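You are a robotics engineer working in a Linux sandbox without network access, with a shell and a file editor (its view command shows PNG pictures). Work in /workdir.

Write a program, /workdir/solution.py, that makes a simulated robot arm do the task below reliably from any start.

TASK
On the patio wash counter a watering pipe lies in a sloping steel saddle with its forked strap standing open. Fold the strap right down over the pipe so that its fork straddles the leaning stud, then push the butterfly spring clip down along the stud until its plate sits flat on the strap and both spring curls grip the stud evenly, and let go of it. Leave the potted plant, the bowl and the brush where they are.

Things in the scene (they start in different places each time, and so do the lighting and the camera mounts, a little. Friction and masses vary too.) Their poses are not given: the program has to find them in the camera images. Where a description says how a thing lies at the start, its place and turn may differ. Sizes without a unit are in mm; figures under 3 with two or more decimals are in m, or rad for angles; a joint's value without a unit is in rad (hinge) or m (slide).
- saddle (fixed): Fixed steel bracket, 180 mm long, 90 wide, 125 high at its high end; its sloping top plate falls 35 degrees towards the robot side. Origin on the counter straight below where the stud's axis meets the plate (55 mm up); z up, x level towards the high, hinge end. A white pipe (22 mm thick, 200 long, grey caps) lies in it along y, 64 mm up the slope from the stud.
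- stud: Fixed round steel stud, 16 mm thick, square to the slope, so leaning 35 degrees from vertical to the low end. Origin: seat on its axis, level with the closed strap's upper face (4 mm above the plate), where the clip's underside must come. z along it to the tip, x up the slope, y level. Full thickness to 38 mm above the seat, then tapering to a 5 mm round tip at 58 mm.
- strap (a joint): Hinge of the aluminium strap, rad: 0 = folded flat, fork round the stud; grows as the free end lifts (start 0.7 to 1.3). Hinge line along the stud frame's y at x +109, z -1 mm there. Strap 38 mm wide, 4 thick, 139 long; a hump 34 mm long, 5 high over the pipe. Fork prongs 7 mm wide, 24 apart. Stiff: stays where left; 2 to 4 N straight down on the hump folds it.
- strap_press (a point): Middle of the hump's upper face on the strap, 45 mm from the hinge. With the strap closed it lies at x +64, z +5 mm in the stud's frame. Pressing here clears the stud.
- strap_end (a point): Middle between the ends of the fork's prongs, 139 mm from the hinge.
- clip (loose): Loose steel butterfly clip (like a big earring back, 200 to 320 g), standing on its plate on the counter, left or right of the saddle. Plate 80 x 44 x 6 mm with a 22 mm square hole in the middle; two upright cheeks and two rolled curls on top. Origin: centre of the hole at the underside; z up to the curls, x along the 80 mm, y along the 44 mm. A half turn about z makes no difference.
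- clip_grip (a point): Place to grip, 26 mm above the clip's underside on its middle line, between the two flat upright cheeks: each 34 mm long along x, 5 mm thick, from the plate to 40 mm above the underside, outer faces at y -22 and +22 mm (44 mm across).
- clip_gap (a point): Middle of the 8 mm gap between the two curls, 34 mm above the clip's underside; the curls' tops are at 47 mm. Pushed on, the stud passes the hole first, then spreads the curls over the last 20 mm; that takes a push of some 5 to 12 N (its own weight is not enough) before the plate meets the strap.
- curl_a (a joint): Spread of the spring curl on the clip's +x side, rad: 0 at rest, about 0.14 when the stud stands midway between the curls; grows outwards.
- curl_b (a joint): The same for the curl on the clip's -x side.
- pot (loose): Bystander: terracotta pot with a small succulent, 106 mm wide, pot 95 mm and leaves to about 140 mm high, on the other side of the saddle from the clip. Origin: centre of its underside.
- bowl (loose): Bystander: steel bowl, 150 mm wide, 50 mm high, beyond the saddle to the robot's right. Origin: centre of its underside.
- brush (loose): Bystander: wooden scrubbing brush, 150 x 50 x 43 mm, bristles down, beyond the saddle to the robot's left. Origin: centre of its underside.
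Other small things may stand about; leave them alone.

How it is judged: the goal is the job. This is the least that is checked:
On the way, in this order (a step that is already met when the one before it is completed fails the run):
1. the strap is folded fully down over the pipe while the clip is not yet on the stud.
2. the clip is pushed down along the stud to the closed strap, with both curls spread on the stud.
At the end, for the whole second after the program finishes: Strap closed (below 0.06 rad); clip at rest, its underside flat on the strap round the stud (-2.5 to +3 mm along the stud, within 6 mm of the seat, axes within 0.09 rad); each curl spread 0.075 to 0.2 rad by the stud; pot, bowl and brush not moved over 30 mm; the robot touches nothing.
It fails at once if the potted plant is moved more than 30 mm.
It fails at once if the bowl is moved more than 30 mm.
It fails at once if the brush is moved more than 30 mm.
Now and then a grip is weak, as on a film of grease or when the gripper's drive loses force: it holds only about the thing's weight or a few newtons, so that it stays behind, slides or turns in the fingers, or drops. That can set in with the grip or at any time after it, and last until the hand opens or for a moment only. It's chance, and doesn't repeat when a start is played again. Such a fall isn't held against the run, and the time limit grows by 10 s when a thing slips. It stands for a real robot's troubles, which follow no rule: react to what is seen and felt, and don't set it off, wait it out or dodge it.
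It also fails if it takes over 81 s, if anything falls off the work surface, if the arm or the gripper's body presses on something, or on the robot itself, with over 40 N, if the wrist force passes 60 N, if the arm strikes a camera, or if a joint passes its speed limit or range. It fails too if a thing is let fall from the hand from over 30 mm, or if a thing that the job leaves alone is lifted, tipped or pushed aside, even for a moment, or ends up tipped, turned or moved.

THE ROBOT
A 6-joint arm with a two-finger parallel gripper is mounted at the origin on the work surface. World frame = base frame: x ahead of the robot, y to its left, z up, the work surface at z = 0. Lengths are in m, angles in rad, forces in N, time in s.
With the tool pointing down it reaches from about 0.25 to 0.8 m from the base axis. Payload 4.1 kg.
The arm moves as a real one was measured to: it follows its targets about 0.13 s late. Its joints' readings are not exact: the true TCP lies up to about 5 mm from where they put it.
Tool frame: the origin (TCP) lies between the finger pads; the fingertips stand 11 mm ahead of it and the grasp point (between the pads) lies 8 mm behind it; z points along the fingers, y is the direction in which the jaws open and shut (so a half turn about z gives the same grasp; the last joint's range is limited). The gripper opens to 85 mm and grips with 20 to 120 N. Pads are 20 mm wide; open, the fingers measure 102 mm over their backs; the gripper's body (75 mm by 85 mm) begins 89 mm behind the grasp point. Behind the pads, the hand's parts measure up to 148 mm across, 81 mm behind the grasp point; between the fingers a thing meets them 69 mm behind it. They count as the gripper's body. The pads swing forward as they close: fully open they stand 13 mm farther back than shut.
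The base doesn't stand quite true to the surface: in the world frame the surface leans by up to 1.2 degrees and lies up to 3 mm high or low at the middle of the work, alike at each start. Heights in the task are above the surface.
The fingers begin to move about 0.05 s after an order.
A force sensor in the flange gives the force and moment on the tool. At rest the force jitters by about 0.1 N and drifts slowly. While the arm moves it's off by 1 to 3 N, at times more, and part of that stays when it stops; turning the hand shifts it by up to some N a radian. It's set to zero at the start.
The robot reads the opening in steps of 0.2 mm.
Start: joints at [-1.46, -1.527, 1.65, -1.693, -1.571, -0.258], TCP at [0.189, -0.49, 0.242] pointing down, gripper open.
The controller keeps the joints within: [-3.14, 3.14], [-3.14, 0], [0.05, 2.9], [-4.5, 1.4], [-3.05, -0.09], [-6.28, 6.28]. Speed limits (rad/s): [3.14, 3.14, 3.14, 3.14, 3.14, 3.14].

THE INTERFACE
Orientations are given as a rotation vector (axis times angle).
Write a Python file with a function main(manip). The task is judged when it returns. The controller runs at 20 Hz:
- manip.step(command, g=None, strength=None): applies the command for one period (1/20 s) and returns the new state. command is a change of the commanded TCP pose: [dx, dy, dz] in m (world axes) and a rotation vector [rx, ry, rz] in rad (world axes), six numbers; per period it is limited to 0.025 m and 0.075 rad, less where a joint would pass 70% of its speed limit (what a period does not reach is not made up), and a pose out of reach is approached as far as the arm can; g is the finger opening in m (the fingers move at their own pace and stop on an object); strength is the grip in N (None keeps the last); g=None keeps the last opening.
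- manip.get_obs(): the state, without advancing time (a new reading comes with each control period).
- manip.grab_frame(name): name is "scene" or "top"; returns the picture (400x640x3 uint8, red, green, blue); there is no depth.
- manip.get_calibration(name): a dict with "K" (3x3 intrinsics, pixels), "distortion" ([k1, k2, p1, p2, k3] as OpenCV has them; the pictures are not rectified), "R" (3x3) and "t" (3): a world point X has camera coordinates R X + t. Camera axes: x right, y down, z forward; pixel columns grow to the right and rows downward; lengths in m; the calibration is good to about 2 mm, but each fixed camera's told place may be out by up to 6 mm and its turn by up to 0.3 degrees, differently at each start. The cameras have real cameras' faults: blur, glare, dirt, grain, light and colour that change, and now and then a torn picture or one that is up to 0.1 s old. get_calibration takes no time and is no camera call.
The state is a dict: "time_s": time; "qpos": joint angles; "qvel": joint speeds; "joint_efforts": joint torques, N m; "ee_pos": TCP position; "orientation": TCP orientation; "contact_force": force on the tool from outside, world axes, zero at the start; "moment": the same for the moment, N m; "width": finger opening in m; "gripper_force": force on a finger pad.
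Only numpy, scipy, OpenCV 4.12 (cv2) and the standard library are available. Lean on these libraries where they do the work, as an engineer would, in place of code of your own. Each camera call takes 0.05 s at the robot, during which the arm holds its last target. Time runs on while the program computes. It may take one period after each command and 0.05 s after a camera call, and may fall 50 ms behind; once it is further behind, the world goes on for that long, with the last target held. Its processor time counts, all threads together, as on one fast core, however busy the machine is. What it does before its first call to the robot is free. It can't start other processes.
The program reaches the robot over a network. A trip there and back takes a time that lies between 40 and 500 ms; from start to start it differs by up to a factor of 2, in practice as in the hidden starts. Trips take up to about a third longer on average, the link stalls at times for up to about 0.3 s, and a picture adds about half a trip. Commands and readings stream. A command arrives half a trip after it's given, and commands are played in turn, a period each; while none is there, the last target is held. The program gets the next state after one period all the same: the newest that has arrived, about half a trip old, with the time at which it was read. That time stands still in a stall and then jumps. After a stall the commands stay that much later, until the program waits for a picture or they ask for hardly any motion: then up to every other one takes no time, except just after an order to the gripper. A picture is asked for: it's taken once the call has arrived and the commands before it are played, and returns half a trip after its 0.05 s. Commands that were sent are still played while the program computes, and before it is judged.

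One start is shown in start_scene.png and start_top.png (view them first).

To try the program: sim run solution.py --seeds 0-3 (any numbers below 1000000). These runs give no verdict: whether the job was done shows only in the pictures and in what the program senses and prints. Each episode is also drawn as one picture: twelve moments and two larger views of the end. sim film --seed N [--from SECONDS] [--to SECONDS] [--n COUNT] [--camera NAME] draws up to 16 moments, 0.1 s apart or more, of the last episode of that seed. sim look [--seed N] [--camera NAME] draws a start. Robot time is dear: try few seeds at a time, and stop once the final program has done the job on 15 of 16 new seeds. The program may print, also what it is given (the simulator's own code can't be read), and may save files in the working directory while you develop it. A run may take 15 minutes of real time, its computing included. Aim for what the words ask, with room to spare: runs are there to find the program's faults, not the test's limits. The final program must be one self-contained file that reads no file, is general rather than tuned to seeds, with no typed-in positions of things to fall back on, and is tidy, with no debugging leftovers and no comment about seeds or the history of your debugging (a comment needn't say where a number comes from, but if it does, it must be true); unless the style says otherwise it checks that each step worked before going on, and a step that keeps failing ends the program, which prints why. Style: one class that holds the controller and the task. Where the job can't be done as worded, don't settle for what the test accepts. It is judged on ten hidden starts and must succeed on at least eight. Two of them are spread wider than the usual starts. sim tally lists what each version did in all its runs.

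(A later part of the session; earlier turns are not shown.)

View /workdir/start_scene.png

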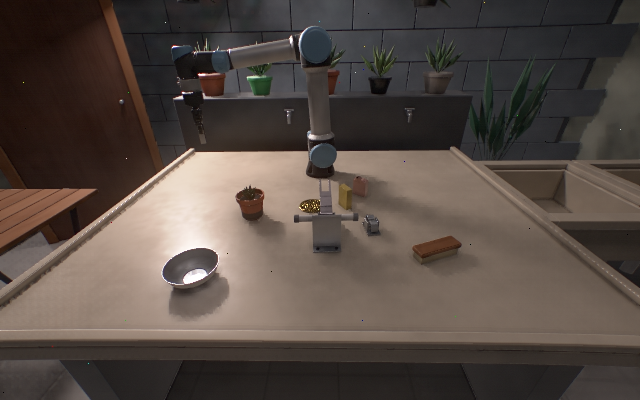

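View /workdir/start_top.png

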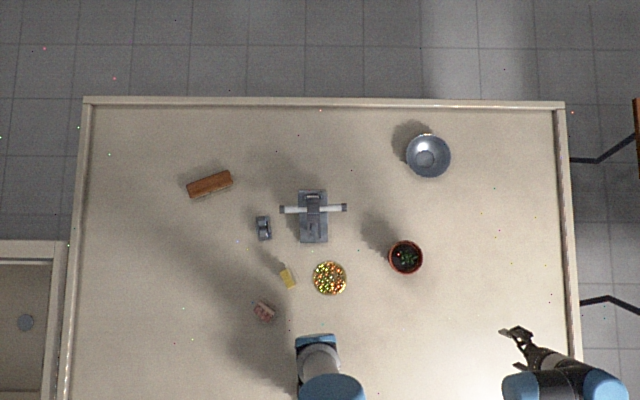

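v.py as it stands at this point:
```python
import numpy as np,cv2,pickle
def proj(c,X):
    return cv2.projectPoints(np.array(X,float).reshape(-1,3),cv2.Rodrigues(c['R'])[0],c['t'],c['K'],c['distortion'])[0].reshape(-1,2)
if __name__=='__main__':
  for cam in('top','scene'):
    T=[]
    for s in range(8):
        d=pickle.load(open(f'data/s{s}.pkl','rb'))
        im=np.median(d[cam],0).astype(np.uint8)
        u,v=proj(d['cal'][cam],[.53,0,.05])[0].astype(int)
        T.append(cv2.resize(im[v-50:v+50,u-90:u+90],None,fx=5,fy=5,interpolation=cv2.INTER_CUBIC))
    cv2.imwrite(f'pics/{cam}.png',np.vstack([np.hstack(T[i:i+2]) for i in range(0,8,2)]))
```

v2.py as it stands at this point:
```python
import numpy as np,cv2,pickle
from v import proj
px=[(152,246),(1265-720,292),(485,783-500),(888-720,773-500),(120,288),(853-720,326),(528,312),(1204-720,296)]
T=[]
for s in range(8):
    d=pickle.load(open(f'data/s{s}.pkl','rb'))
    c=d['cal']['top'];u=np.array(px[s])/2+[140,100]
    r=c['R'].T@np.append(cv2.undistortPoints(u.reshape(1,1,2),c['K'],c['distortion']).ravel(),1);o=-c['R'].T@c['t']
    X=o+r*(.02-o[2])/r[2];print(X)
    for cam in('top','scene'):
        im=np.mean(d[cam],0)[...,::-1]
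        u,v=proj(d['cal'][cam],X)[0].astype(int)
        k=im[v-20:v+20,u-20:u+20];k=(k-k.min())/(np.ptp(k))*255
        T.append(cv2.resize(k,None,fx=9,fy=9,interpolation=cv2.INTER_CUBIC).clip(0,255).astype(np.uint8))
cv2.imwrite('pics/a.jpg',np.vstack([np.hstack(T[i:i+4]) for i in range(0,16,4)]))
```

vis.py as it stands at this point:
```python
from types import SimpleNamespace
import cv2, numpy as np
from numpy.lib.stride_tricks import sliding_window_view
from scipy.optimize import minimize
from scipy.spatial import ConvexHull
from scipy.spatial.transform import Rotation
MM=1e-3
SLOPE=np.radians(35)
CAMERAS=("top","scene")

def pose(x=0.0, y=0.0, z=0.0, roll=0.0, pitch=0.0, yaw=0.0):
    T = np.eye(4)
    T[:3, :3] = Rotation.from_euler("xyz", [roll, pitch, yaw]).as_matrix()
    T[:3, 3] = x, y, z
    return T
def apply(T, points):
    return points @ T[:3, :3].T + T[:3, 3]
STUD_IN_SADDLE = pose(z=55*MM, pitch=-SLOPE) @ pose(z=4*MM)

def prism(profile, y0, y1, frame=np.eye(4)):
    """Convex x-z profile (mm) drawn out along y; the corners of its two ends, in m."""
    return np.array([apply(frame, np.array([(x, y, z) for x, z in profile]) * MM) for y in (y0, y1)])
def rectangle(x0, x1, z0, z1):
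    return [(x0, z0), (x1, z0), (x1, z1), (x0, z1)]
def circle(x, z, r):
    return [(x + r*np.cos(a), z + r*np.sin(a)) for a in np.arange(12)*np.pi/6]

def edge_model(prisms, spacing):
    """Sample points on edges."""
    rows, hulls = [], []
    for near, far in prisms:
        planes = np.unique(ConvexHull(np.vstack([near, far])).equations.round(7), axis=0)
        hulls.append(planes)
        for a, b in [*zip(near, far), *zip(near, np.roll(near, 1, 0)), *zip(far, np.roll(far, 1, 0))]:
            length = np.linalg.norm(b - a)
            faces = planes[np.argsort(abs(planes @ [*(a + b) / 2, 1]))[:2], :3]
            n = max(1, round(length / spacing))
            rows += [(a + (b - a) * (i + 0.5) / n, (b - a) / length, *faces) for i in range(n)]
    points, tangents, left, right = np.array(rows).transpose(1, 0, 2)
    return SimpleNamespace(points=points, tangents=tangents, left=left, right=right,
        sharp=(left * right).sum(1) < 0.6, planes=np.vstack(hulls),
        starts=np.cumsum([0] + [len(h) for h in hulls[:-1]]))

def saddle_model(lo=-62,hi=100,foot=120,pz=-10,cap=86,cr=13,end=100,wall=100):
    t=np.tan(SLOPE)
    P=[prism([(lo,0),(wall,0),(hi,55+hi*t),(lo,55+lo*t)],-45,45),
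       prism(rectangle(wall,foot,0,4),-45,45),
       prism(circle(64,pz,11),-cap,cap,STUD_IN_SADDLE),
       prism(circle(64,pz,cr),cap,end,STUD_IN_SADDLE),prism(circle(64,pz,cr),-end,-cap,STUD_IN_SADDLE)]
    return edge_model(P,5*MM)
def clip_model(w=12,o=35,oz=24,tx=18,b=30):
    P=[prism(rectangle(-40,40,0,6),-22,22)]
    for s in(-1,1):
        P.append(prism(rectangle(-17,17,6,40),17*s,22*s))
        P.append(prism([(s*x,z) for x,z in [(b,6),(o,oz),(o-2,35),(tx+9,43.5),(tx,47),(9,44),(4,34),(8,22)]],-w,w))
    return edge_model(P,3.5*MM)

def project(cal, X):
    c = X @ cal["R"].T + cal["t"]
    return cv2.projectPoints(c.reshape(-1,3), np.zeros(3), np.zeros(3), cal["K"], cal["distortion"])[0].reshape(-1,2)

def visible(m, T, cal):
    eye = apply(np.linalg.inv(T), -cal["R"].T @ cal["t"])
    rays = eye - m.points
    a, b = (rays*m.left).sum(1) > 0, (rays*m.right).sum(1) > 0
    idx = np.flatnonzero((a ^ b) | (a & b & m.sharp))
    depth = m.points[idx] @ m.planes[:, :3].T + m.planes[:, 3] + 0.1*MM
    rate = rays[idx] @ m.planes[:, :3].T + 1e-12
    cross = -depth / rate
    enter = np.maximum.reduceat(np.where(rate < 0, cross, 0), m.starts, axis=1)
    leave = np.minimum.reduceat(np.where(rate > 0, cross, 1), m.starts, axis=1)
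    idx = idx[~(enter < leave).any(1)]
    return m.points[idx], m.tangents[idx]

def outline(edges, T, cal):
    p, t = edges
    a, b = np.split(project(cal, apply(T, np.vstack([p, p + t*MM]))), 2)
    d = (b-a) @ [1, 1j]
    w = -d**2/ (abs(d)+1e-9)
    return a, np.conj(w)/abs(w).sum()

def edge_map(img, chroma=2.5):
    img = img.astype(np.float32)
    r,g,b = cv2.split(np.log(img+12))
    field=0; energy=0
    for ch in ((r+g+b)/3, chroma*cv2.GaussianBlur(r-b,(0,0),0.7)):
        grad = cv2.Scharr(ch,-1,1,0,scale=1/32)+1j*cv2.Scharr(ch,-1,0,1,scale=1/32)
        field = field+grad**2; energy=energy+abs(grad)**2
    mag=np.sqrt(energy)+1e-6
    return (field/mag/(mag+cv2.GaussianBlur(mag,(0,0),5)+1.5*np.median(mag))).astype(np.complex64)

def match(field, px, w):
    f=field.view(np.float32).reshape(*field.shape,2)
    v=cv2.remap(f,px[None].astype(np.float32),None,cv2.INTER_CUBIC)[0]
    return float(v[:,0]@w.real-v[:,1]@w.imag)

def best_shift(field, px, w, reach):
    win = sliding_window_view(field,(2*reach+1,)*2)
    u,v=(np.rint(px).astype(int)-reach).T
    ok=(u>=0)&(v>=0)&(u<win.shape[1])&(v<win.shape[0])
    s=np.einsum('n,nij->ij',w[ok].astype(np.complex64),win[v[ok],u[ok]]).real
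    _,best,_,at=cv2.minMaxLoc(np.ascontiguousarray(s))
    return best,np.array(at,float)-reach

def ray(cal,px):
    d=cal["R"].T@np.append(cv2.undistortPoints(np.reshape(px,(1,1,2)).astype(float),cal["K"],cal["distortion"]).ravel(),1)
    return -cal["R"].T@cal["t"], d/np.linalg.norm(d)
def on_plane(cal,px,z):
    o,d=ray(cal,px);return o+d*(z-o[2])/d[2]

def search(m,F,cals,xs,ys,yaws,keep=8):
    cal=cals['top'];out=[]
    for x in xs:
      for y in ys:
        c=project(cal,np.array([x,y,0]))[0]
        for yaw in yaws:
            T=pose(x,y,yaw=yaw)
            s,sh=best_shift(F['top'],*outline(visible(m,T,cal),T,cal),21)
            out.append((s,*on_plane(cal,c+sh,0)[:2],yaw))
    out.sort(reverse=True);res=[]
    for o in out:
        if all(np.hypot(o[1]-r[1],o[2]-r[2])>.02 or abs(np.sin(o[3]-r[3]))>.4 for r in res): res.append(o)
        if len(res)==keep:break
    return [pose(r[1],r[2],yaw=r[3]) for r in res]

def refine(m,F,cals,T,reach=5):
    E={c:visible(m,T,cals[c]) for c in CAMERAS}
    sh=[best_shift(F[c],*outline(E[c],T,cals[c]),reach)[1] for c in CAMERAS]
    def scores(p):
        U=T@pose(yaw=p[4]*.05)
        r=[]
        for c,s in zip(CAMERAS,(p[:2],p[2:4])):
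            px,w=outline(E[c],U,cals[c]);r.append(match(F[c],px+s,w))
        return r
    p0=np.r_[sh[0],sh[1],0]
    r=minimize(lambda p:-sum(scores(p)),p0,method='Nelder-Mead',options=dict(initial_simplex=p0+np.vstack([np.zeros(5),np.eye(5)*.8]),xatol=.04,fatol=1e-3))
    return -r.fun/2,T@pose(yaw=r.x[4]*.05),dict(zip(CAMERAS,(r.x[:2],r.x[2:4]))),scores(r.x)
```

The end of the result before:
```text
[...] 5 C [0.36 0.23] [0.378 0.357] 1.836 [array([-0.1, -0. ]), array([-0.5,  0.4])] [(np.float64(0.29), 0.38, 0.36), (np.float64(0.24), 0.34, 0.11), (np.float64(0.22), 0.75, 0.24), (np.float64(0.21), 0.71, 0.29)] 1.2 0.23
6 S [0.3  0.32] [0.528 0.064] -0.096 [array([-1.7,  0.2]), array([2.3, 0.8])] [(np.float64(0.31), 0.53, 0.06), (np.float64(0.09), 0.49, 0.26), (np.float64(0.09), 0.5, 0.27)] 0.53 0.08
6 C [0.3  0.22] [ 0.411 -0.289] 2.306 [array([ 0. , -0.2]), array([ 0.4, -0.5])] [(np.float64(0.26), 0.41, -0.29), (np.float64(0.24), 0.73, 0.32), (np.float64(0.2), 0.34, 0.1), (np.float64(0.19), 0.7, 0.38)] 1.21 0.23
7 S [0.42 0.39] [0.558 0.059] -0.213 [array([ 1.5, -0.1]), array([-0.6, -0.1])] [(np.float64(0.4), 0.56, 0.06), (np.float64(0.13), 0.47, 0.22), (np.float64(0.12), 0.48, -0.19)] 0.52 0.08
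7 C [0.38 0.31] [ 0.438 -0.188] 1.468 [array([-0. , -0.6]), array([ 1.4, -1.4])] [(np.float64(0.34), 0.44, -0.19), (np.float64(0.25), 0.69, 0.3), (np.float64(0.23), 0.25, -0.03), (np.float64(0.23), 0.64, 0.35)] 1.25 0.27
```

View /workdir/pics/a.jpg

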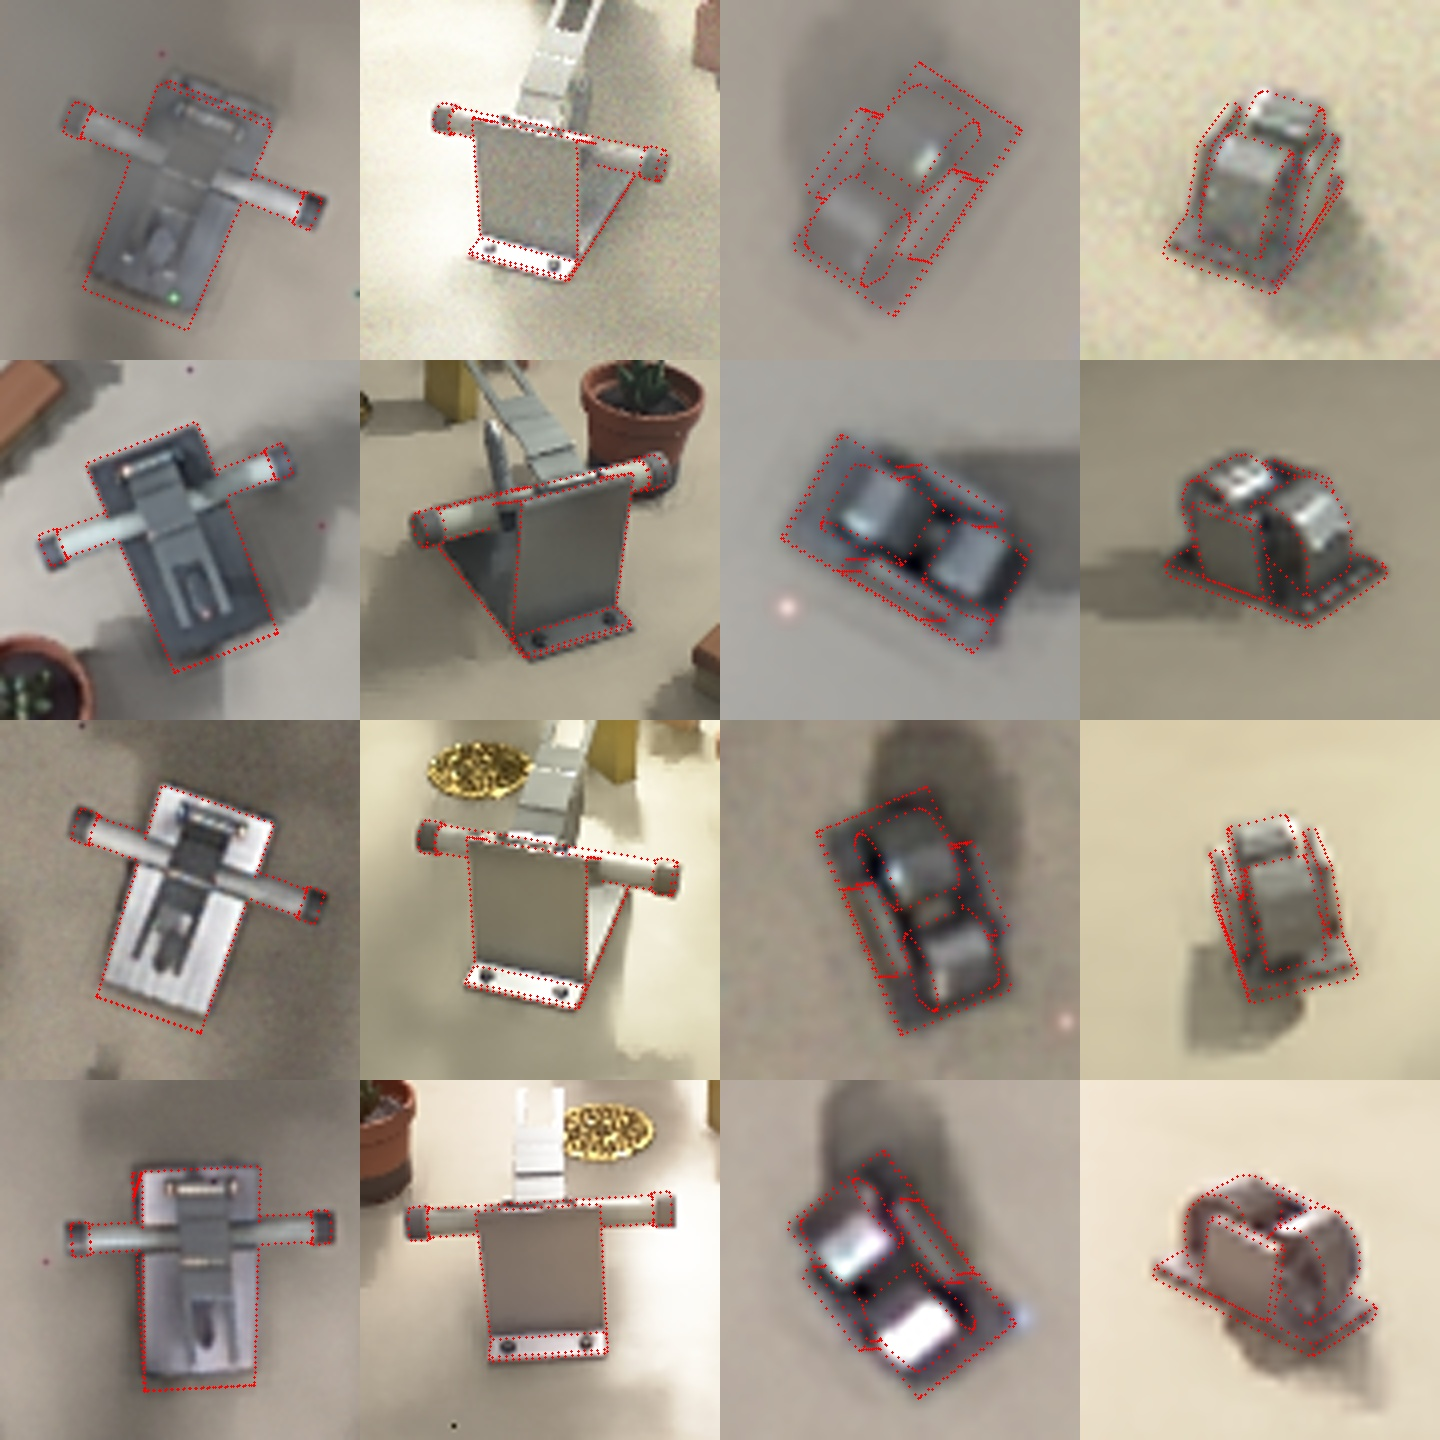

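```bash
cd /workdir; cat > t2.py <<'E'
from vis import *
import pickle,inspect,sys
R=pickle.load(open('R.pkl','rb'));D=[]
for s in range(8):
    d=pickle.load(open(f'data/s{s}.pkl','rb'))
    D.append((d['cal'],{c:edge_map(np.median(d[c],0)) for c in CAMERAS}))
nm=sys.argv[1];f={'S':saddle_model,'C':clip_model}[nm]
p={k:v.default for k,v in inspect.signature(f).parameters.items()}
def ev(p):
    q=dict(p)
    if nm=='S':q['wall']=q['hi']
    m=f(**q);return np.mean([refine(m,F,c,R[s,nm])[0] for s,(c,F) in enumerate(D)])
for it in range(2):
  for k in p:
    if k=='wall':continue
    ds=np.arange(-6,7,2) if it==0 else np.arange(-2,3)
    r=[ev({**p,k:p[k]+d}) for d in ds];p[k]+=int(ds[np.argmax(r)]);print(k,p[k],np.round(r,3))
print(p)
E
export OMP_NUM_THREADS=1; python3 t2.py S > S.txt & python3 t2.py C >C.txt; wait; cat S.txt C.txt
cat > t3.py <<'E'
import numpy as np,cv2,pickle
T=[]
for s in range(8):
    d=pickle.load(open(f'data/s{s}.pkl','rb'))
    im=np.log(cv2.GaussianBlur(np.median(d['top'][:3],0).astype('f4'),(0,0),2)+12)[100:350,140:500]
    w=im[...,0]-im[...,2];w-=np.median(w)
    T.append(np.dstack([np.clip(128+w*500,0,255)]*2+[np.where(w>.12,0,np.clip(128+w*500,0,255))]))
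cv2.imwrite('pics/a.jpg',np.vstack([np.hstack(T[i:i+4]) for i in range(0,8,4)]).astype('u1'))
E
python3 t3.py
```

View /workdir/pics/a.jpg

```text
lo -56 [0.379 0.385 0.378 0.372 0.376 0.392 0.399]
hi 98 [0.397 0.4   0.407 0.399 0.392 0.376 0.375]
foot 126 [0.382 0.391 0.4   0.407 0.411 0.413 0.413]
pz -10 [0.366 0.382 0.402 0.413 0.413 0.413 0.402]
cap 88 [0.374 0.381 0.392 0.413 0.421 0.411 0.391]
cr 11 [0.406 0.414 0.421 0.421 0.39  0.377 0.364]
end 104 [0.401 0.401 0.408 0.421 0.435 0.44  0.431]
lo -54 [0.433 0.436 0.44  0.443 0.445]
hi 98 [0.441 0.444 0.445 0.441 0.443]
foot 124 [0.446 0.446 0.445 0.443 0.441]
pz -10 [0.43  0.439 0.446 0.443 0.443]
cap 88 [0.433 0.444 0.446 0.442 0.436]
cr 13 [0.436 0.442 0.446 0.448 0.448]
end 104 [0.443 0.447 0.448 0.447 0.442]
{'lo': -54, 'hi': 98, 'foot': 124, 'pz': -10, 'cap': 88, 'cr': 13, 'end': 104, 'wall': 100}
w 14 [0.24  0.265 0.292 0.317 0.319 0.319 0.318]
o 37 [0.288 0.29  0.313 0.319 0.32  0.316 0.308]
oz 20 [0.321 0.321 0.321 0.32  0.321 0.32  0.32 ]
tx 20 [0.302 0.317 0.32  0.321 0.323 0.322 0.314]
b 24 [0.327 0.325 0.324 0.323 0.323 0.322 0.322]
w 13 [0.323 0.328 0.327 0.326 0.326]
o 37 [0.326 0.328 0.328 0.327 0.323]
oz 19 [0.327 0.328 0.328 0.327 0.326]
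tx 20 [0.327 0.328 0.328 0.327 0.327]
b 24 [0.327 0.328 0.328 0.327 0.326]
{'w': 13, 'o': 37, 'oz': 19, 'tx': 20, 'b': 24}
```

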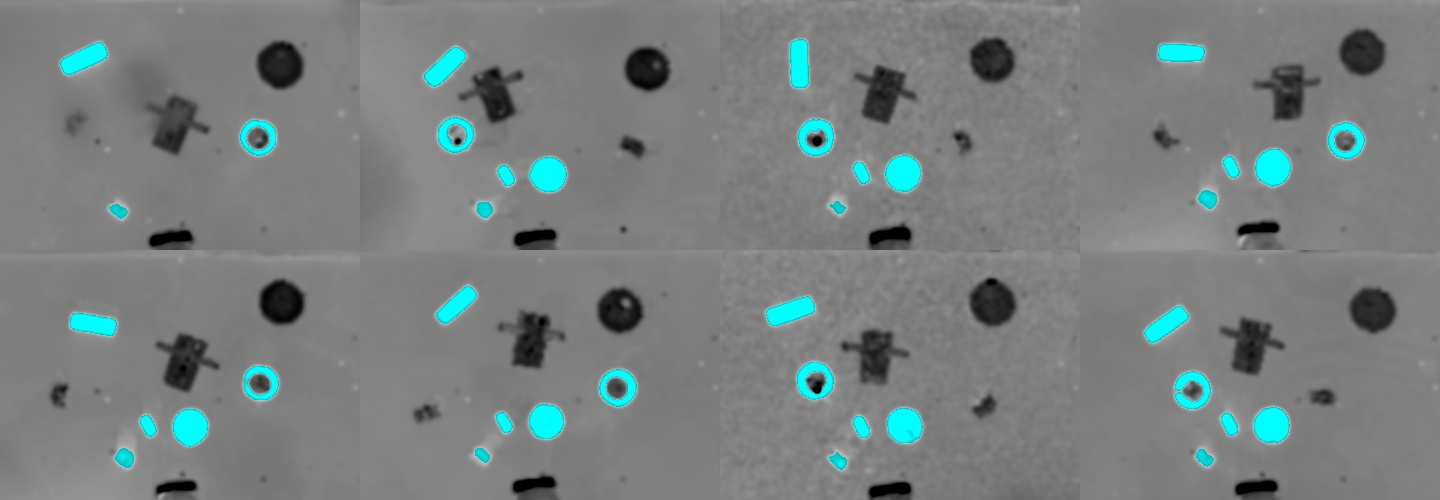

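```bash
cd /workdir; cat > solution.py <<'E'
"""Fold the forked strap over the pipe and push the butterfly clip onto the stud."""
from types import SimpleNamespace

import cv2
import numpy as np
from numpy.lib.stride_tricks import sliding_window_view
from scipy.optimize import minimize
from scipy.spatial import ConvexHull
from scipy.spatial.transform import Rotation

MM = 1e-3
PERIOD = 0.05
CAMERAS = ("top", "scene")
SLOPE = np.radians(35)
FINGERTIP = 11 * MM
PAD_WIDTH = 20 * MM
STUD_RADIUS = 8 * MM


def pose(x=0.0, y=0.0, z=0.0, roll=0.0, pitch=0.0, yaw=0.0):
    frame = np.eye(4)
    frame[:3, :3] = Rotation.from_euler("xyz", [roll, pitch, yaw]).as_matrix()
    frame[:3, 3] = x, y, z
    return frame


def apply(frame, points):
    return points @ frame[:3, :3].T + frame[:3, 3]


def shifted(frame, vector):
    return pose(*vector) @ frame


def difference(start, goal):
    """Shift and rotation vector, in world axes, that lead from one pose to another."""
    turn = Rotation.from_matrix(goal[:3, :3] @ start[:3, :3].T).as_rotvec()
    return np.r_[goal[:3, 3] - start[:3, 3], turn]


def advanced(frame, change):
    result = shifted(frame, change[:3])
    result[:3, :3] = Rotation.from_rotvec(change[3:]).as_matrix() @ frame[:3, :3]
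    return result


STUD_IN_SADDLE = pose(z=55 * MM, pitch=-SLOPE) @ pose(z=4 * MM)
DOWN = pose(roll=np.pi)


class ClipFitter:
    def __init__(self, manip):
        self.saddle_model = self.edge_model(self.saddle_shape(), 5 * MM)
        self.clip_model = self.edge_model(self.clip_shape(), 3.5 * MM)
        self.manip = manip
        self.cameras = {name: dict(manip.get_calibration(name)) for name in CAMERAS}
        self.state = manip.get_obs()
        self.target = self.tcp
        self.fresh = True

    # ---- Shapes

    @staticmethod
    def prism(profile, y0, y1, frame=np.eye(4)):
        """Corners of the two ends of a convex x-z profile drawn out along y (given in mm)."""
        return [apply(frame, np.array([(x, y, z) for x, z in profile]) * MM) for y in (y0, y1)]

    def box(self, x0, x1, y0, y1, z0, z1):
        return self.prism([(x0, z0), (x1, z0), (x1, z1), (x0, z1)], y0, y1)

    def saddle_shape(self):
        wedge = [(-54, 0), (98, 0)] + [(x, 55 + x * np.tan(SLOPE)) for x in (98, -54)]
        parts = [self.prism(wedge, -45, 45), self.box(98, 124, -45, 45, 0, 4)]
        angles = np.arange(12) * np.pi / 6
        for radius, y0, y1 in ((13, -104, -88), (11, -88, 88), (13, 88, 104)):
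            ring = [(64 + radius * np.cos(a), -10 + radius * np.sin(a)) for a in angles]
            parts.append(self.prism(ring, y0, y1, STUD_IN_SADDLE))
        return parts

    def clip_shape(self):
        curl = [(24, 6), (37, 19), (35, 35), (29, 43.5), (20, 47), (9, 44), (4, 34), (8, 22)]
        parts = [self.box(-40, 40, -22, 22, 0, 6)]
        for side in (-1, 1):
            parts.append(self.box(-17, 17, 17 * side, 22 * side, 6, 40))
            parts.append(self.prism([(side * x, z) for x, z in curl], -13, 13))
        return parts

    @staticmethod
    def edge_model(prisms, spacing):
        """Points along the prisms' edges, with the faces that decide whether they are seen."""
        rows, hulls = [], []
        for near, far in prisms:
            planes = np.unique(ConvexHull(np.vstack([near, far])).equations.round(7), axis=0)
            hulls.append(planes)
            ends = np.vstack([far, np.roll(near, 1, 0), np.roll(far, 1, 0)])
            for a, b in zip(np.vstack([near, near, far]), ends):
                length = np.linalg.norm(b - a)
                faces = planes[np.argsort(abs(planes @ [*(a + b) / 2, 1]))[:2], :3]
                count = max(1, round(length / spacing))
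                rows += [(a + (b - a) * (i + 0.5) / count, (b - a) / length, *faces)
                         for i in range(count)]
        points, tangents, left, right = np.array(rows).transpose(1, 0, 2)
        return SimpleNamespace(points=points, tangents=tangents, left=left, right=right,
                               sharp=(left * right).sum(1) < 0.6, planes=np.vstack(hulls),
                               starts=np.cumsum([0] + [len(h) for h in hulls[:-1]]))

    # ---- Vision

    def eye(self, name):
        return -self.cameras[name]["R"].T @ self.cameras[name]["t"]

    def project(self, name, points):
        cam = self.cameras[name]
        local = np.reshape(points, (-1, 3)) @ cam["R"].T + cam["t"]
        return cv2.projectPoints(local, np.zeros(3), np.zeros(3), cam["K"], cam["distortion"])[0][:, 0]

    def ray(self, name, pixel):
        cam = self.cameras[name]
        flat = cv2.undistortPoints(np.array([[pixel]], float), cam["K"], cam["distortion"])
        direction = cam["R"].T @ np.append(flat, 1)
        return direction / np.linalg.norm(direction)

    def below(self, pixel, height):
        """The point at this height that the top camera sees at a pixel."""
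        eye, ray = self.eye("top"), self.ray("top", pixel)
        return eye + ray * (height - eye[2]) / ray[2]

    def look(self, count=3):
        """Take pictures and keep their edges, as complex numbers at twice the gradient's angle."""
        self.edges, self.warmth = {}, {}
        for name in CAMERAS:
            frames = np.sort([self.manip.grab_frame(name) for _ in range(count)], axis=0)
            red, green, blue = cv2.split(np.log(frames[count // 2].astype(np.float32) + 12))
            channels = (red + green + blue) / 3, 2.5 * cv2.GaussianBlur(red - blue, (0, 0), 0.7)
            gradients = [cv2.Scharr(c, -1, 1, 0) + 1j * cv2.Scharr(c, -1, 0, 1) for c in channels]
            size = np.sqrt(sum(abs(g) ** 2 for g in gradients)) + 1e-5
            contrast = size + cv2.GaussianBlur(size, (0, 0), 5) + 1.5 * np.median(size)
            self.edges[name] = (sum(g ** 2 for g in gradients) / size / contrast).astype(np.complex64)
            self.warmth[name] = red - blue

    def visible_edges(self, model, frame, name):
        rays = apply(np.linalg.inv(frame), self.eye(name)) - model.points
        left, right = (rays * model.left).sum(1) > 0, (rays * model.right).sum(1) > 0
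        index = np.flatnonzero((left ^ right) | (left & right & model.sharp))
        outside = model.points[index] @ model.planes[:, :3].T + model.planes[:, 3] + 0.1 * MM
        rate = rays[index] @ model.planes[:, :3].T + 1e-12
        enter = np.maximum.reduceat(np.where(rate < 0, -outside / rate, 0), model.starts, axis=1)
        leave = np.minimum.reduceat(np.where(rate > 0, -outside / rate, 1), model.starts, axis=1)
        index = index[~(enter < leave).any(1)]
        return np.vstack([model.points[index], model.points[index] + model.tangents[index] * MM])

    def outline(self, segments, frame, name):
        """Pixels of edge segments and the weights that reward image edges running along them."""
        pixels, ahead = np.split(self.project(name, apply(frame, segments)), 2)
        along = (ahead - pixels) @ [1, -1j]
        return pixels, (-along ** 2 / (abs(along) + 1e-9) / abs(along).sum()).astype(np.complex64)

    def match(self, name, pixels, weights):
        field = self.edges[name][..., None].view(np.float32)
        samples = cv2.remap(field, pixels[None].astype(np.float32), None, cv2.INTER_CUBIC)
        return float((samples.view(np.complex64).ravel() @ weights).real)

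    def best_shift(self, name, pixels, weights, reach):
        windows = sliding_window_view(self.edges[name], (2 * reach + 1,) * 2)
        u, v = (np.rint(pixels).astype(int) - reach).T
        inside = (u >= 0) & (v >= 0) & (u < windows.shape[1]) & (v < windows.shape[0])
        scores = np.einsum("n,nij->ij", weights[inside], windows[v[inside], u[inside]]).real
        _, score, _, place = cv2.minMaxLoc(np.ascontiguousarray(scores))
        return score, np.array(place, float) - reach

    def steel_spots(self, size, count):
        """Places within reach where the top picture has a patch bluer than the counter."""
        angles = np.linspace(-1.3, 1.3, 20)
        arc = np.c_[np.cos(angles), np.sin(angles), np.zeros(20)]
        border = self.project("top", np.vstack([0.22 * arc, 0.85 * arc[::-1]]))
        warmth = self.warmth["top"]
        reach = cv2.fillPoly(np.zeros(warmth.shape, np.uint8), [border.astype(np.int32)], 1) > 0
        tint = cv2.GaussianBlur(warmth, (0, 0), 2) - np.median(warmth[reach])
        self.coloured = cv2.dilate((tint > 0.15).astype(np.uint8), np.ones((3, 3))) > 0
        blue = np.clip(-tint, -0.03, 0.15)
        blobs = cv2.GaussianBlur(blue, (0, 0), size) - cv2.GaussianBlur(blue, (0, 0), 2.5 * size)
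        v, u = np.nonzero((blobs == cv2.dilate(blobs, np.ones((15, 15)))) & reach & ~self.coloured)
        return [(u[i], v[i]) for i in np.argsort(-blobs[v, u])[:count]]

    def search(self, model, spots, centre, attitudes, reach, keep):
        """Best fit of a model whose centre lies near one of the top picture's spots."""
        found = []
        for spot in spots:
            for attitude in attitudes:
                middle = apply(attitude, centre)
                frame = shifted(attitude, self.below(spot, middle[2]) - middle)
                outline = self.outline(self.visible_edges(model, frame, "top"), frame, "top")
                score, shift = self.best_shift("top", *outline, reach)
                found.append((score, shifted(attitude, self.below(spot + shift, middle[2]) - middle)))
        found.sort(key=lambda item: -item[0])
        fits = [self.refine(model, frame) for _, frame in found[:keep]]
        self.fits = fits
        return self.refine(model, max(fits, key=lambda fit: fit.score).frame)

    def refine(self, model, frame, reach=6):
        """Fit the turn about the vertical and, as the cameras disagree a little, a shift for each."""
        segments = {name: self.visible_edges(model, frame, name) for name in CAMERAS}

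        def turned(values):
            return advanced(frame, np.r_[np.zeros(5), 0.05 * values[4]])

        def cost(values):
            total = 0
            for name, shift in zip(CAMERAS, values[:4].reshape(2, 2)):
                pixels, weights = self.outline(segments[name], turned(values), name)
                total -= self.match(name, pixels + shift, weights) / 2
            return total

        shifts = [self.best_shift(n, *self.outline(segments[n], frame, n), reach)[1] for n in CAMERAS]
        best = self.descend(cost, np.append(shifts, 0))
        rays = {name: self.ray(name, self.project(name, frame[:3, 3])[0] + shift)
                for name, shift in zip(CAMERAS, best.x[:4].reshape(2, 2))}
        across = {name: np.eye(3) - np.outer(ray, ray) for name, ray in rays.items()}
        fitted = turned(best.x)
        fitted[:3, 3] = np.linalg.solve(sum(across.values()), sum(across[n] @ self.eye(n) for n in CAMERAS))
        return SimpleNamespace(score=-best.fun, frame=fitted, rays=rays)

    @staticmethod
    def descend(cost, start):
        simplex = np.vstack([start, start + 0.8 * np.eye(len(start))])
        return minimize(cost, start, method="Nelder-Mead",
                        options=dict(initial_simplex=simplex, xatol=0.04, fatol=1e-3))

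    def find_saddle(self):
        attitudes = [pose(yaw=yaw) for yaw in np.arange(-1.2, 1.21, 0.06)]
        return self.search(self.saddle_model, self.steel_spots(10, 4), np.array([30, 0, 76]) * MM,
                           attitudes, 14, 3)

    def find_clip(self):
        spots = self.steel_spots(4, 24)
        self.edges["top"][self.coloured] = 0
        inverse = np.linalg.inv(self.saddle.frame)
        spots = [s for s in spots if (abs(apply(inverse, self.below(s, 0.06))[:2] - [0.03, 0]) > [0.1, 0.055]).any()]
        attitudes = [pose(yaw=yaw) for yaw in np.arange(18) * np.pi / 18]
        return self.search(self.clip_model, spots, np.array([0, 0, 20]) * MM, attitudes, 9, 8)

    # ---- Motion

    @property
    def tcp(self):
        return advanced(np.eye(4), np.r_[self.state["ee_pos"], self.state["orientation"]])

    @property
    def force(self):
        return np.array(self.state["contact_force"])

    def command(self, goal, opening=None, strength=None):
        before = self.state["time_s"]
        self.state = self.manip.step(difference(self.target, goal), opening, strength)
        self.fresh = self.state["time_s"] > before
        self.target = goal

    def rest(self, seconds):
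        """Hold still for so long and return the mean force."""
        forces = []
        while len(forces) < round(seconds / PERIOD):
            self.command(self.target)
            if self.fresh:
                forces.append(self.force)
        return np.mean(forces, axis=0)

    def settle(self):
        for _ in range(30):
            self.rest(PERIOD)
            if np.abs(self.state["qvel"]).max() < 0.012 and np.linalg.norm(difference(self.tcp, self.target)[:3]) < 1.5 * MM:
                return

    def move(self, goal, speed=0.3, opening=None):
        start, change = self.target, difference(self.target, goal)
        distance, angle = np.linalg.norm(change[:3]), np.linalg.norm(change[3:])
        seconds = max(np.pi / 2 * max(distance / speed, angle / 1.2), np.sqrt(5 * distance), np.sqrt(angle), PERIOD)
        for phase in np.linspace(0, np.pi, int(np.ceil(seconds / PERIOD)) + 1)[1:]:
            self.command(advanced(start, change * (1 - np.cos(phase)) / 2), opening)
            opening = None

    def touch(self, direction, travel, speed=0.01, threshold=3.0):
        """Feel along a direction; return the TCP pose at contact, or None."""
        self.settle()
        zero = self.rest(0.15)
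        start = self.target
        for gone in np.arange(0, travel + 0.4 * speed, speed * PERIOD):
            self.command(shifted(start, direction * min(gone, travel)))
            if not self.fresh:
                self.rest(PERIOD)
            if (zero - self.force) @ direction > threshold:
                contact = self.tcp
                self.command(shifted(start, direction * (difference(start, contact)[:3] @ direction - MM)))
                return contact
        return None

    # ---- Task

    def at_stud(self, x=0.0, y=0.0, z=0.0):
        """Tool pose along the stud with the shut fingertips at a point of its frame (mm)."""
        return self.stud @ pose(x * MM, y * MM, z * MM + FINGERTIP) @ self.down

    def from_stud(self, frame):
        return apply(np.linalg.inv(self.stud), frame[:3, 3])

    def over_hump(self, angle, gap=0.0):
        hump = self.stud @ pose(109 * MM, 0, -MM, pitch=angle) @ pose(-45 * MM, 0, 6 * MM + gap)
        return hump @ pose(pitch=-max(angle - SLOPE, 0)) @ pose(z=FINGERTIP) @ self.down

    def run(self):
        self.look()
        self.saddle = self.find_saddle()
        self.stud = self.saddle.frame @ STUD_IN_SADDLE
        self.down = DOWN
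        print("saddle", self.saddle.score, self.saddle.frame[:3, 3])
        first = self.over_hump(1.35, 20 * MM)
        self.move(shifted(first, [0, 0, 0.08]), 0.4, opening=0)
        self.move(first, 0.1)
        for angle in np.arange(1.35, 0.3, -0.03):
            self.command(self.over_hump(angle, 20 * MM * max(0, angle - SLOPE) / (1.35 - SLOPE)))
        self.move(self.at_stud(64, 0, 19))
        contact = self.touch(-self.stud[:3, 2], 30 * MM, threshold=9)
        print("z", self.from_stud(contact) / MM)
        self.stud = self.stud @ pose(z=self.from_stud(contact)[2] - FINGERTIP - 5 * MM)
        self.move(self.at_stud(64, 0, 20), opening=4 * MM)
        self.move(self.at_stud(34, 0, 20))
        contact = self.touch(-self.stud[:3, 0], 32 * MM)
        print("x", self.from_stud(contact) / MM)
        self.stud = self.stud @ pose(x=self.from_stud(contact)[0] - PAD_WIDTH / 2 - STUD_RADIUS)
        self.move(self.at_stud(26, 0, 20))
        self.command(self.target, 0.05)
        self.rest(0.6)
        self.move(self.at_stud(0, 0, 17))
        for side in (1, -1):
            contact = self.touch(side * self.stud[:3, 1], 36 * MM)
            y = self.from_stud(contact)[1] - side * (self.state["width"] / 2 - STUD_RADIUS)
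            print("y", self.from_stud(contact) / MM, self.state["width"], y / MM)
            self.stud = self.stud @ pose(y=y)
            self.move(self.at_stud(0, 0, 17))
        self.move(self.at_stud(-30, 0, 20))
        self.command(self.target, 0.004)
        self.rest(0.8)
        contact = self.touch(self.stud[:3, 0], 32 * MM)
        print("x2", self.from_stud(contact) / MM)
        self.move(self.at_stud(-30, 0, 20))
        self.move(self.at_stud(-30, 0, 100))
        print("saddle", (self.stud @ np.linalg.inv(STUD_IN_SADDLE))[:3, 3])


def main(manip):
    ClipFitter(manip).run()
E
cat > hook.py <<'E'

import pickle as _p, sys as _s
class _M:
    def __init__(s,m): s.m=m; s.log=[]; s.frames=[]; s.cal={c:m.get_calibration(c) for c in CAMERAS}
    def get_obs(s): return s.m.get_obs()
    def get_calibration(s,n): return s.m.get_calibration(n)
    def grab_frame(s,n):
        f=s.m.grab_frame(n); s.frames.append((len(s.log),n,f)); return f
    def step(s,c,g=None,strength=None):
        o=s.m.step(c,g,strength); f=_s._getframe(1); me=f.f_locals['self']; st=[]
        while f and f.f_code.co_name!='main': st.append(f.f_code.co_name); f=f.f_back
        s.log.append(dict(o,cmd=np.array(c),g=g,where='/'.join(st[:0:-1][1:]),target=advanced(me.target,c),stud=getattr(me,'stud',None))); return o
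_main=main
def main(manip):
    np.set_printoptions(precision=4,suppress=True)
    m=_M(manip)
    try: _main(m)
    finally:
        k=int(abs(m.cal['top']['t'][0])*1e7)%100000
        _p.dump(dict(log=m.log,frames=m.frames,cal=m.cal),open(f'data/k_{k}.pkl','wb')); print('KEY',k)
E
cat > go.sh <<'E'
#!/bin/bash
cat solution.py $2 hook.py > dev.py
sim run dev.py --seeds $1 | tee out.txt | grep -v KEY
awk '/^seed/{s=$2;sub(":","",s)} /KEY/{system("mv data/k_"$2".pkl data/r"s".pkl")}' out.txt
E
chmod +x go.sh
cat > lg.py <<'E'
import pickle,sys,numpy as np
d=pickle.load(open(f'data/r{sys.argv[1]}.pkl','rb'));a,b=float(sys.argv[2]),float(sys.argv[3]);k=int(sys.argv[4]) if len(sys.argv)>4 else 1
f=lambda v,w=6,p=1:' '.join(f'{x:{w}.{p}f}' for x in v)
S=d['log'][-1]['stud'];R=S[:3,:3]
for o in d['log'][::k]:
    if a<=o['time_s']<=b: print(f"{o['time_s']:.2f}",f((o['ee_pos']-S[:3,3])@R*1e3),'|',f((o['target'][:3,3]-o['ee_pos'])@R*1e3,4),'|F',f(o['contact_force']@R,5),'|M',f(o['moment']@R,5,2),f"w{o['width']*1e3:.1f} {o['gripper_force']:.0f}",o['where'][-30:])
E
cat > t4.py <<'E'
from solution import *
import pickle,time
class M:
    def __init__(s,d):s.d=d;s.i=0
    def get_calibration(s,n):return s.d['cal'][n]
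    def get_obs(s):return s.d['obs']
    def grab_frame(s,n):s.i+=1;return s.d[n][s.i%6]
for s in range(8):
    r=ClipFitter(M(pickle.load(open(f'data/s{s}.pkl','rb'))));t=time.process_time()
    r.look();t0=time.process_time();r.saddle=r.find_saddle();t1=time.process_time();c=r.find_clip()
    print(s,round(r.saddle.score,2),r.saddle.frame[:3,3].round(4),round(c.score,2),c.frame[:3,3].round(4),[round(float(f.score),2) for f in r.fits if np.linalg.norm(f.frame[:3,3]-c.frame[:3,3])>.01],np.round([t0-t,t1-t0,time.process_time()-t1],2))
E
OMP_NUM_THREADS=1 python3 t4.py && ./go.sh 0 && python3 lg.py 0 6 22 2
```

```text
0 0.37 [0.4756 0.0227 0.0139] 0.3 [0.5155 0.3216 0.008 ] [0.2, 0.21, 0.2, 0.18, 0.17, 0.18] [0.06 0.28 0.54]
1 0.48 [ 0.5757  0.1361 -0.0083] 0.36 [ 0.4283 -0.2992 -0.0048] [0.21, 0.2, 0.18, 0.22, 0.21] [0.04 0.29 0.53]
2 0.46 [0.575  0.0578 0.0028] 0.32 [ 0.4589 -0.2145  0.0041] [0.18, 0.17, 0.19, 0.17, 0.16] [0.04 0.29 0.53]
3 0.46 [ 0.5619 -0.0672  0.001 ] 0.31 [ 0.4405  0.3326 -0.0054] [0.23, 0.2, 0.21, 0.18, 0.21] [0.04 0.27 0.54]
4 0.43 [0.5154 0.0076 0.0037] 0.37 [0.4407 0.4016 0.0019] [0.18, 0.19, 0.19, 0.19, 0.19] [0.04 0.28 0.53]
5 0.44 [ 0.5745  0.0283 -0.0006] 0.3 [ 0.3788  0.3567 -0.0015] [0.15, 0.18, 0.16, 0.18, 0.17, 0.16] [0.05 0.28 0.51]
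6 0.38 [ 0.5295  0.0704 -0.0018] 0.27 [ 0.411  -0.2883  0.002 ] [0.17, 0.16, 0.18, 0.16, 0.11] [0.05 0.27 0.51]
7 0.47 [0.5601 0.056  0.0023] 0.36 [ 0.4401 -0.184   0.0076] [0.21, 0.21, 0.23, 0.17, 0.17] [0.04 0.28 0.55]
seed 0: stopped at 10.55 s: the force at the wrist passed 60 N (10.55 s, 0.3 s of it while the program computed)
  peaks (forces smoothed over 0.04 s; joint_speed as a share of its limit): {'wrist_N': 60.51, 'joint_speed': 0.43}
  printed:
    saddle 0.3762006312608719 [0.4755 0.0226 0.014 ]
    z [63.7947  0.0349  9.1662]
seed 0 drawn, picture: /workdir/pics/film_9_0.png
1 run
6.03  101.3    0.0   53.2 | -8.7 -0.0 -4.8 |F  -2.4  -2.0   1.9 |M -0.02  0.12  0.05 w0.0 0 
6.13   97.4    0.0   51.3 | -8.4 -0.0 -5.5 |F  -1.8  -2.5   4.7 |M -0.09  0.36  0.09 w-0.0 1 
6.23   93.7    0.0   49.1 | -7.9 -0.0 -6.2 |F  -1.7  -2.6   4.4 |M -0.05  0.37  0.06 w-0.0 1 
6.33   90.1    0.0   46.6 | -7.3 -0.0 -6.8 |F  -1.8  -2.3   4.6 |M -0.06  0.42  0.07 w-0.0 1 
6.43   86.8    0.0   43.7 | -6.5 -0.0 -6.1 |F  -2.3  -2.4   4.6 |M -0.06  0.45  0.07 w-0.0 1 
6.53   83.8    0.0   40.7 | -5.8 -0.0 -4.9 |F  -1.8  -2.6   4.1 |M -0.04  0.44  0.04 w-0.0 1 
6.63   81.3   -0.0   38.0 | -5.4  0.0 -4.2 |F  -2.3  -2.2   4.2 |M -0.06  0.55  0.06 w-0.0 1 
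6.73   78.8   -0.0   36.1 | -5.0  0.0 -4.2 |F  -2.5  -2.6   4.1 |M -0.10  0.67  0.09 w-0.0 1 
6.83   76.8    0.0   34.3 | -4.8 -0.0 -4.6 |F  -2.5  -2.3   3.7 |M -0.11  0.78  0.08 w-0.0 1 
6.93   74.5    0.1   32.1 | -3.1 -0.1 -2.4 |F  -3.0  -2.2   4.1 |M -0.10  0.89  0.07 w-0.0 1 move
7.03   72.5    0.1   30.3 | -2.5 -0.1 -0.6 |F  -3.1  -2.9   2.3 |M -0.15  0.81  0.06 w-0.0 1 move
7.13   71.7    0.1   29.8 | -3.7 -0.1  0.1 |F  -3.0  -2.1   3.3 |M -0.08  0.91  0.05 w-0.0 1 move
7.23   70.6    0.1   29.5 | -4.6 -0.1  0.5 |F  -3.1  -1.8   2.5 |M -0.13  0.97  0.05 w-0.0 1 move
7.33   69.0    0.1   29.2 | -4.5 -0.1  0.8 |F  -1.8  -2.9   1.1 |M -0.25  0.57  0.06 w0.0 1 move
7.43   67.1    0.1   29.2 | -3.1 -0.1  0.8 |F  -1.7  -2.2   0.5 |M -0.14  0.49  0.02 w0.0 1 move
7.53   65.2    0.1   29.4 | -1.2 -0.1  0.6 |F  -2.1  -1.7   0.1 |M -0.06  0.63  0.02 w-0.0 1 touch/settle/rest
7.63   64.1    0.1   29.8 | -0.1 -0.1  0.2 |F  -2.1  -1.9  -0.1 |M -0.04  0.69 -0.00 w-0.0 1 touch/settle/rest
7.73   64.1    0.1   30.0 | -0.1 -0.1  0.0 |F  -2.4  -1.6  -0.4 |M -0.01  0.92 -0.00 w-0.0 0 touch/settle/rest
7.83   64.0    0.0   30.0 | -0.0 -0.0 -0.0 |F  -2.6  -1.7  -0.5 |M  0.00  0.97  0.00 w-0.0 0 touch/settle/rest
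7.93   64.1    0.0   30.0 | -0.1 -0.0 -0.0 |F  -2.6  -1.5  -0.8 |M  0.00  0.99  0.00 w-0.0 0 touch/rest
8.03   64.0    0.0   30.0 | -0.0 -0.0 -0.0 |F  -2.7  -1.8  -0.7 |M  0.00  1.00  0.00 w-0.0 0 touch/rest
8.13   64.0    0.0   30.0 | -0.0 -0.0 -0.5 |F  -2.6  -1.6  -1.0 |M  0.00  1.00 -0.00 w-0.0 0 touch
8.23   64.0    0.0   30.0 | -0.0 -0.0 -1.5 |F  -2.5  -1.5  -0.6 |M  0.00  1.03 -0.01 w-0.0 0 touch
8.33   64.1    0.0   29.6 | -0.1 -0.0 -2.1 |F  -3.4  -2.3   1.2 |M -0.09  1.33  0.01 w-0.0 1 touch
8.43   64.0    0.0   28.8 |  0.0 -0.0 -2.3 |F  -3.8  -2.3   1.5 |M -0.07  1.35 -0.00 w-0.0 1 touch
8.53   64.0    0.0   27.8 |  0.0 -0.0 -2.3 |F  -3.9  -1.9   1.4 |M -0.07  1.36 -0.00 w-0.0 1 touch
8.63   64.0    0.0   26.8 |  0.0 -0.0 -2.3 |F  -4.0  -2.3   1.1 |M -0.08  1.36  0.01 w-0.0 1 touch
8.73   64.0    0.0   25.8 |  0.0 -0.0 -2.3 |F  -3.7  -2.0   1.5 |M -0.10  1.39 -0.00 w-0.0 1 touch
8.82   64.0    0.0   24.9 |  0.0 -0.0 -2.4 |F  -4.3  -2.1   1.4 |M -0.08  1.40  0.01 w-0.0 1 touch
8.93   63.9    0.0   23.8 |  0.1 -0.0 -2.3 |F  -4.5  -2.3   1.8 |M -0.09  1.41  0.01 w-0.0 1 touch
9.03   63.9    0.0   22.8 |  0.1 -0.0 -2.3 |F  -4.0  -2.5   1.9 |M -0.10  1.44 -0.01 w-0.0 1 touch
9.12   63.9    0.0   21.9 |  0.1 -0.0 -2.4 |F  -4.2  -2.3   1.9 |M -0.09  1.45  0.01 w-0.0 1 touch
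9.22   63.9    0.0   20.9 |  0.1 -0.0 -2.4 |F  -4.5  -2.5   1.6 |M -0.09  1.46  0.00 w-0.0 1 touch
9.33   63.9    0.0   19.8 |  0.1 -0.0 -2.3 |F  -4.3  -2.1   1.7 |M -0.09  1.48  0.01 w-0.0 1 touch
9.43   63.9    0.0   18.8 |  0.1 -0.0 -2.3 |F  -4.4  -2.3   1.7 |M -0.10  1.52 -0.02 w-0.0 1 touch
9.53   63.9    0.0   17.8 |  0.1 -0.0 -2.3 |F  -4.4  -2.3   1.3 |M -0.09  1.53  0.01 w-0.0 1 touch
9.63   63.9    0.0   16.9 |  0.1 -0.0 -2.4 |F  -4.4  -2.2   1.5 |M -0.10  1.54 -0.00 w-0.0 1 touch
9.73   63.9    0.0   16.0 |  0.1 -0.0 -2.5 |F  -4.6  -2.4   1.6 |M -0.11  1.55  0.01 w-0.0 1 touch
9.83   63.9    0.0   15.1 |  0.1 -0.0 -2.6 |F  -4.5  -2.5   1.8 |M -0.10  1.58 -0.00 w-0.0 1 touch
9.93   63.8    0.0   14.1 |  0.2 -0.0 -2.6 |F  -4.9  -2.4   1.9 |M -0.11  1.59 -0.00 w-0.0 1 touch
10.03   63.8    0.0   13.2 |  0.2 -0.0 -2.7 |F  -5.2  -2.3   1.5 |M -0.12  1.63 -0.00 w-0.0 1 touch
10.13   63.8    0.0   12.1 |  0.2 -0.0 -2.6 |F  -4.8  -2.2   1.5 |M -0.10  1.65  0.00 w-0.0 1 touch
10.23   63.8    0.0   11.1 |  0.2 -0.0 -2.6 |F  -5.1  -2.3   1.8 |M -0.12  1.69  0.00 w-0.0 1 touch
10.33   63.8    0.0   10.1 |  0.2 -0.0 -2.6 |F  -5.0  -2.3   1.5 |M -0.13  1.71 -0.01 w-0.0 1 touch
10.43   63.8    0.0    9.2 |  0.2 -0.0 -2.7 |F -12.8  -4.6  26.6 |M -0.87  4.14 -0.01 w0.0 14 touch
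```

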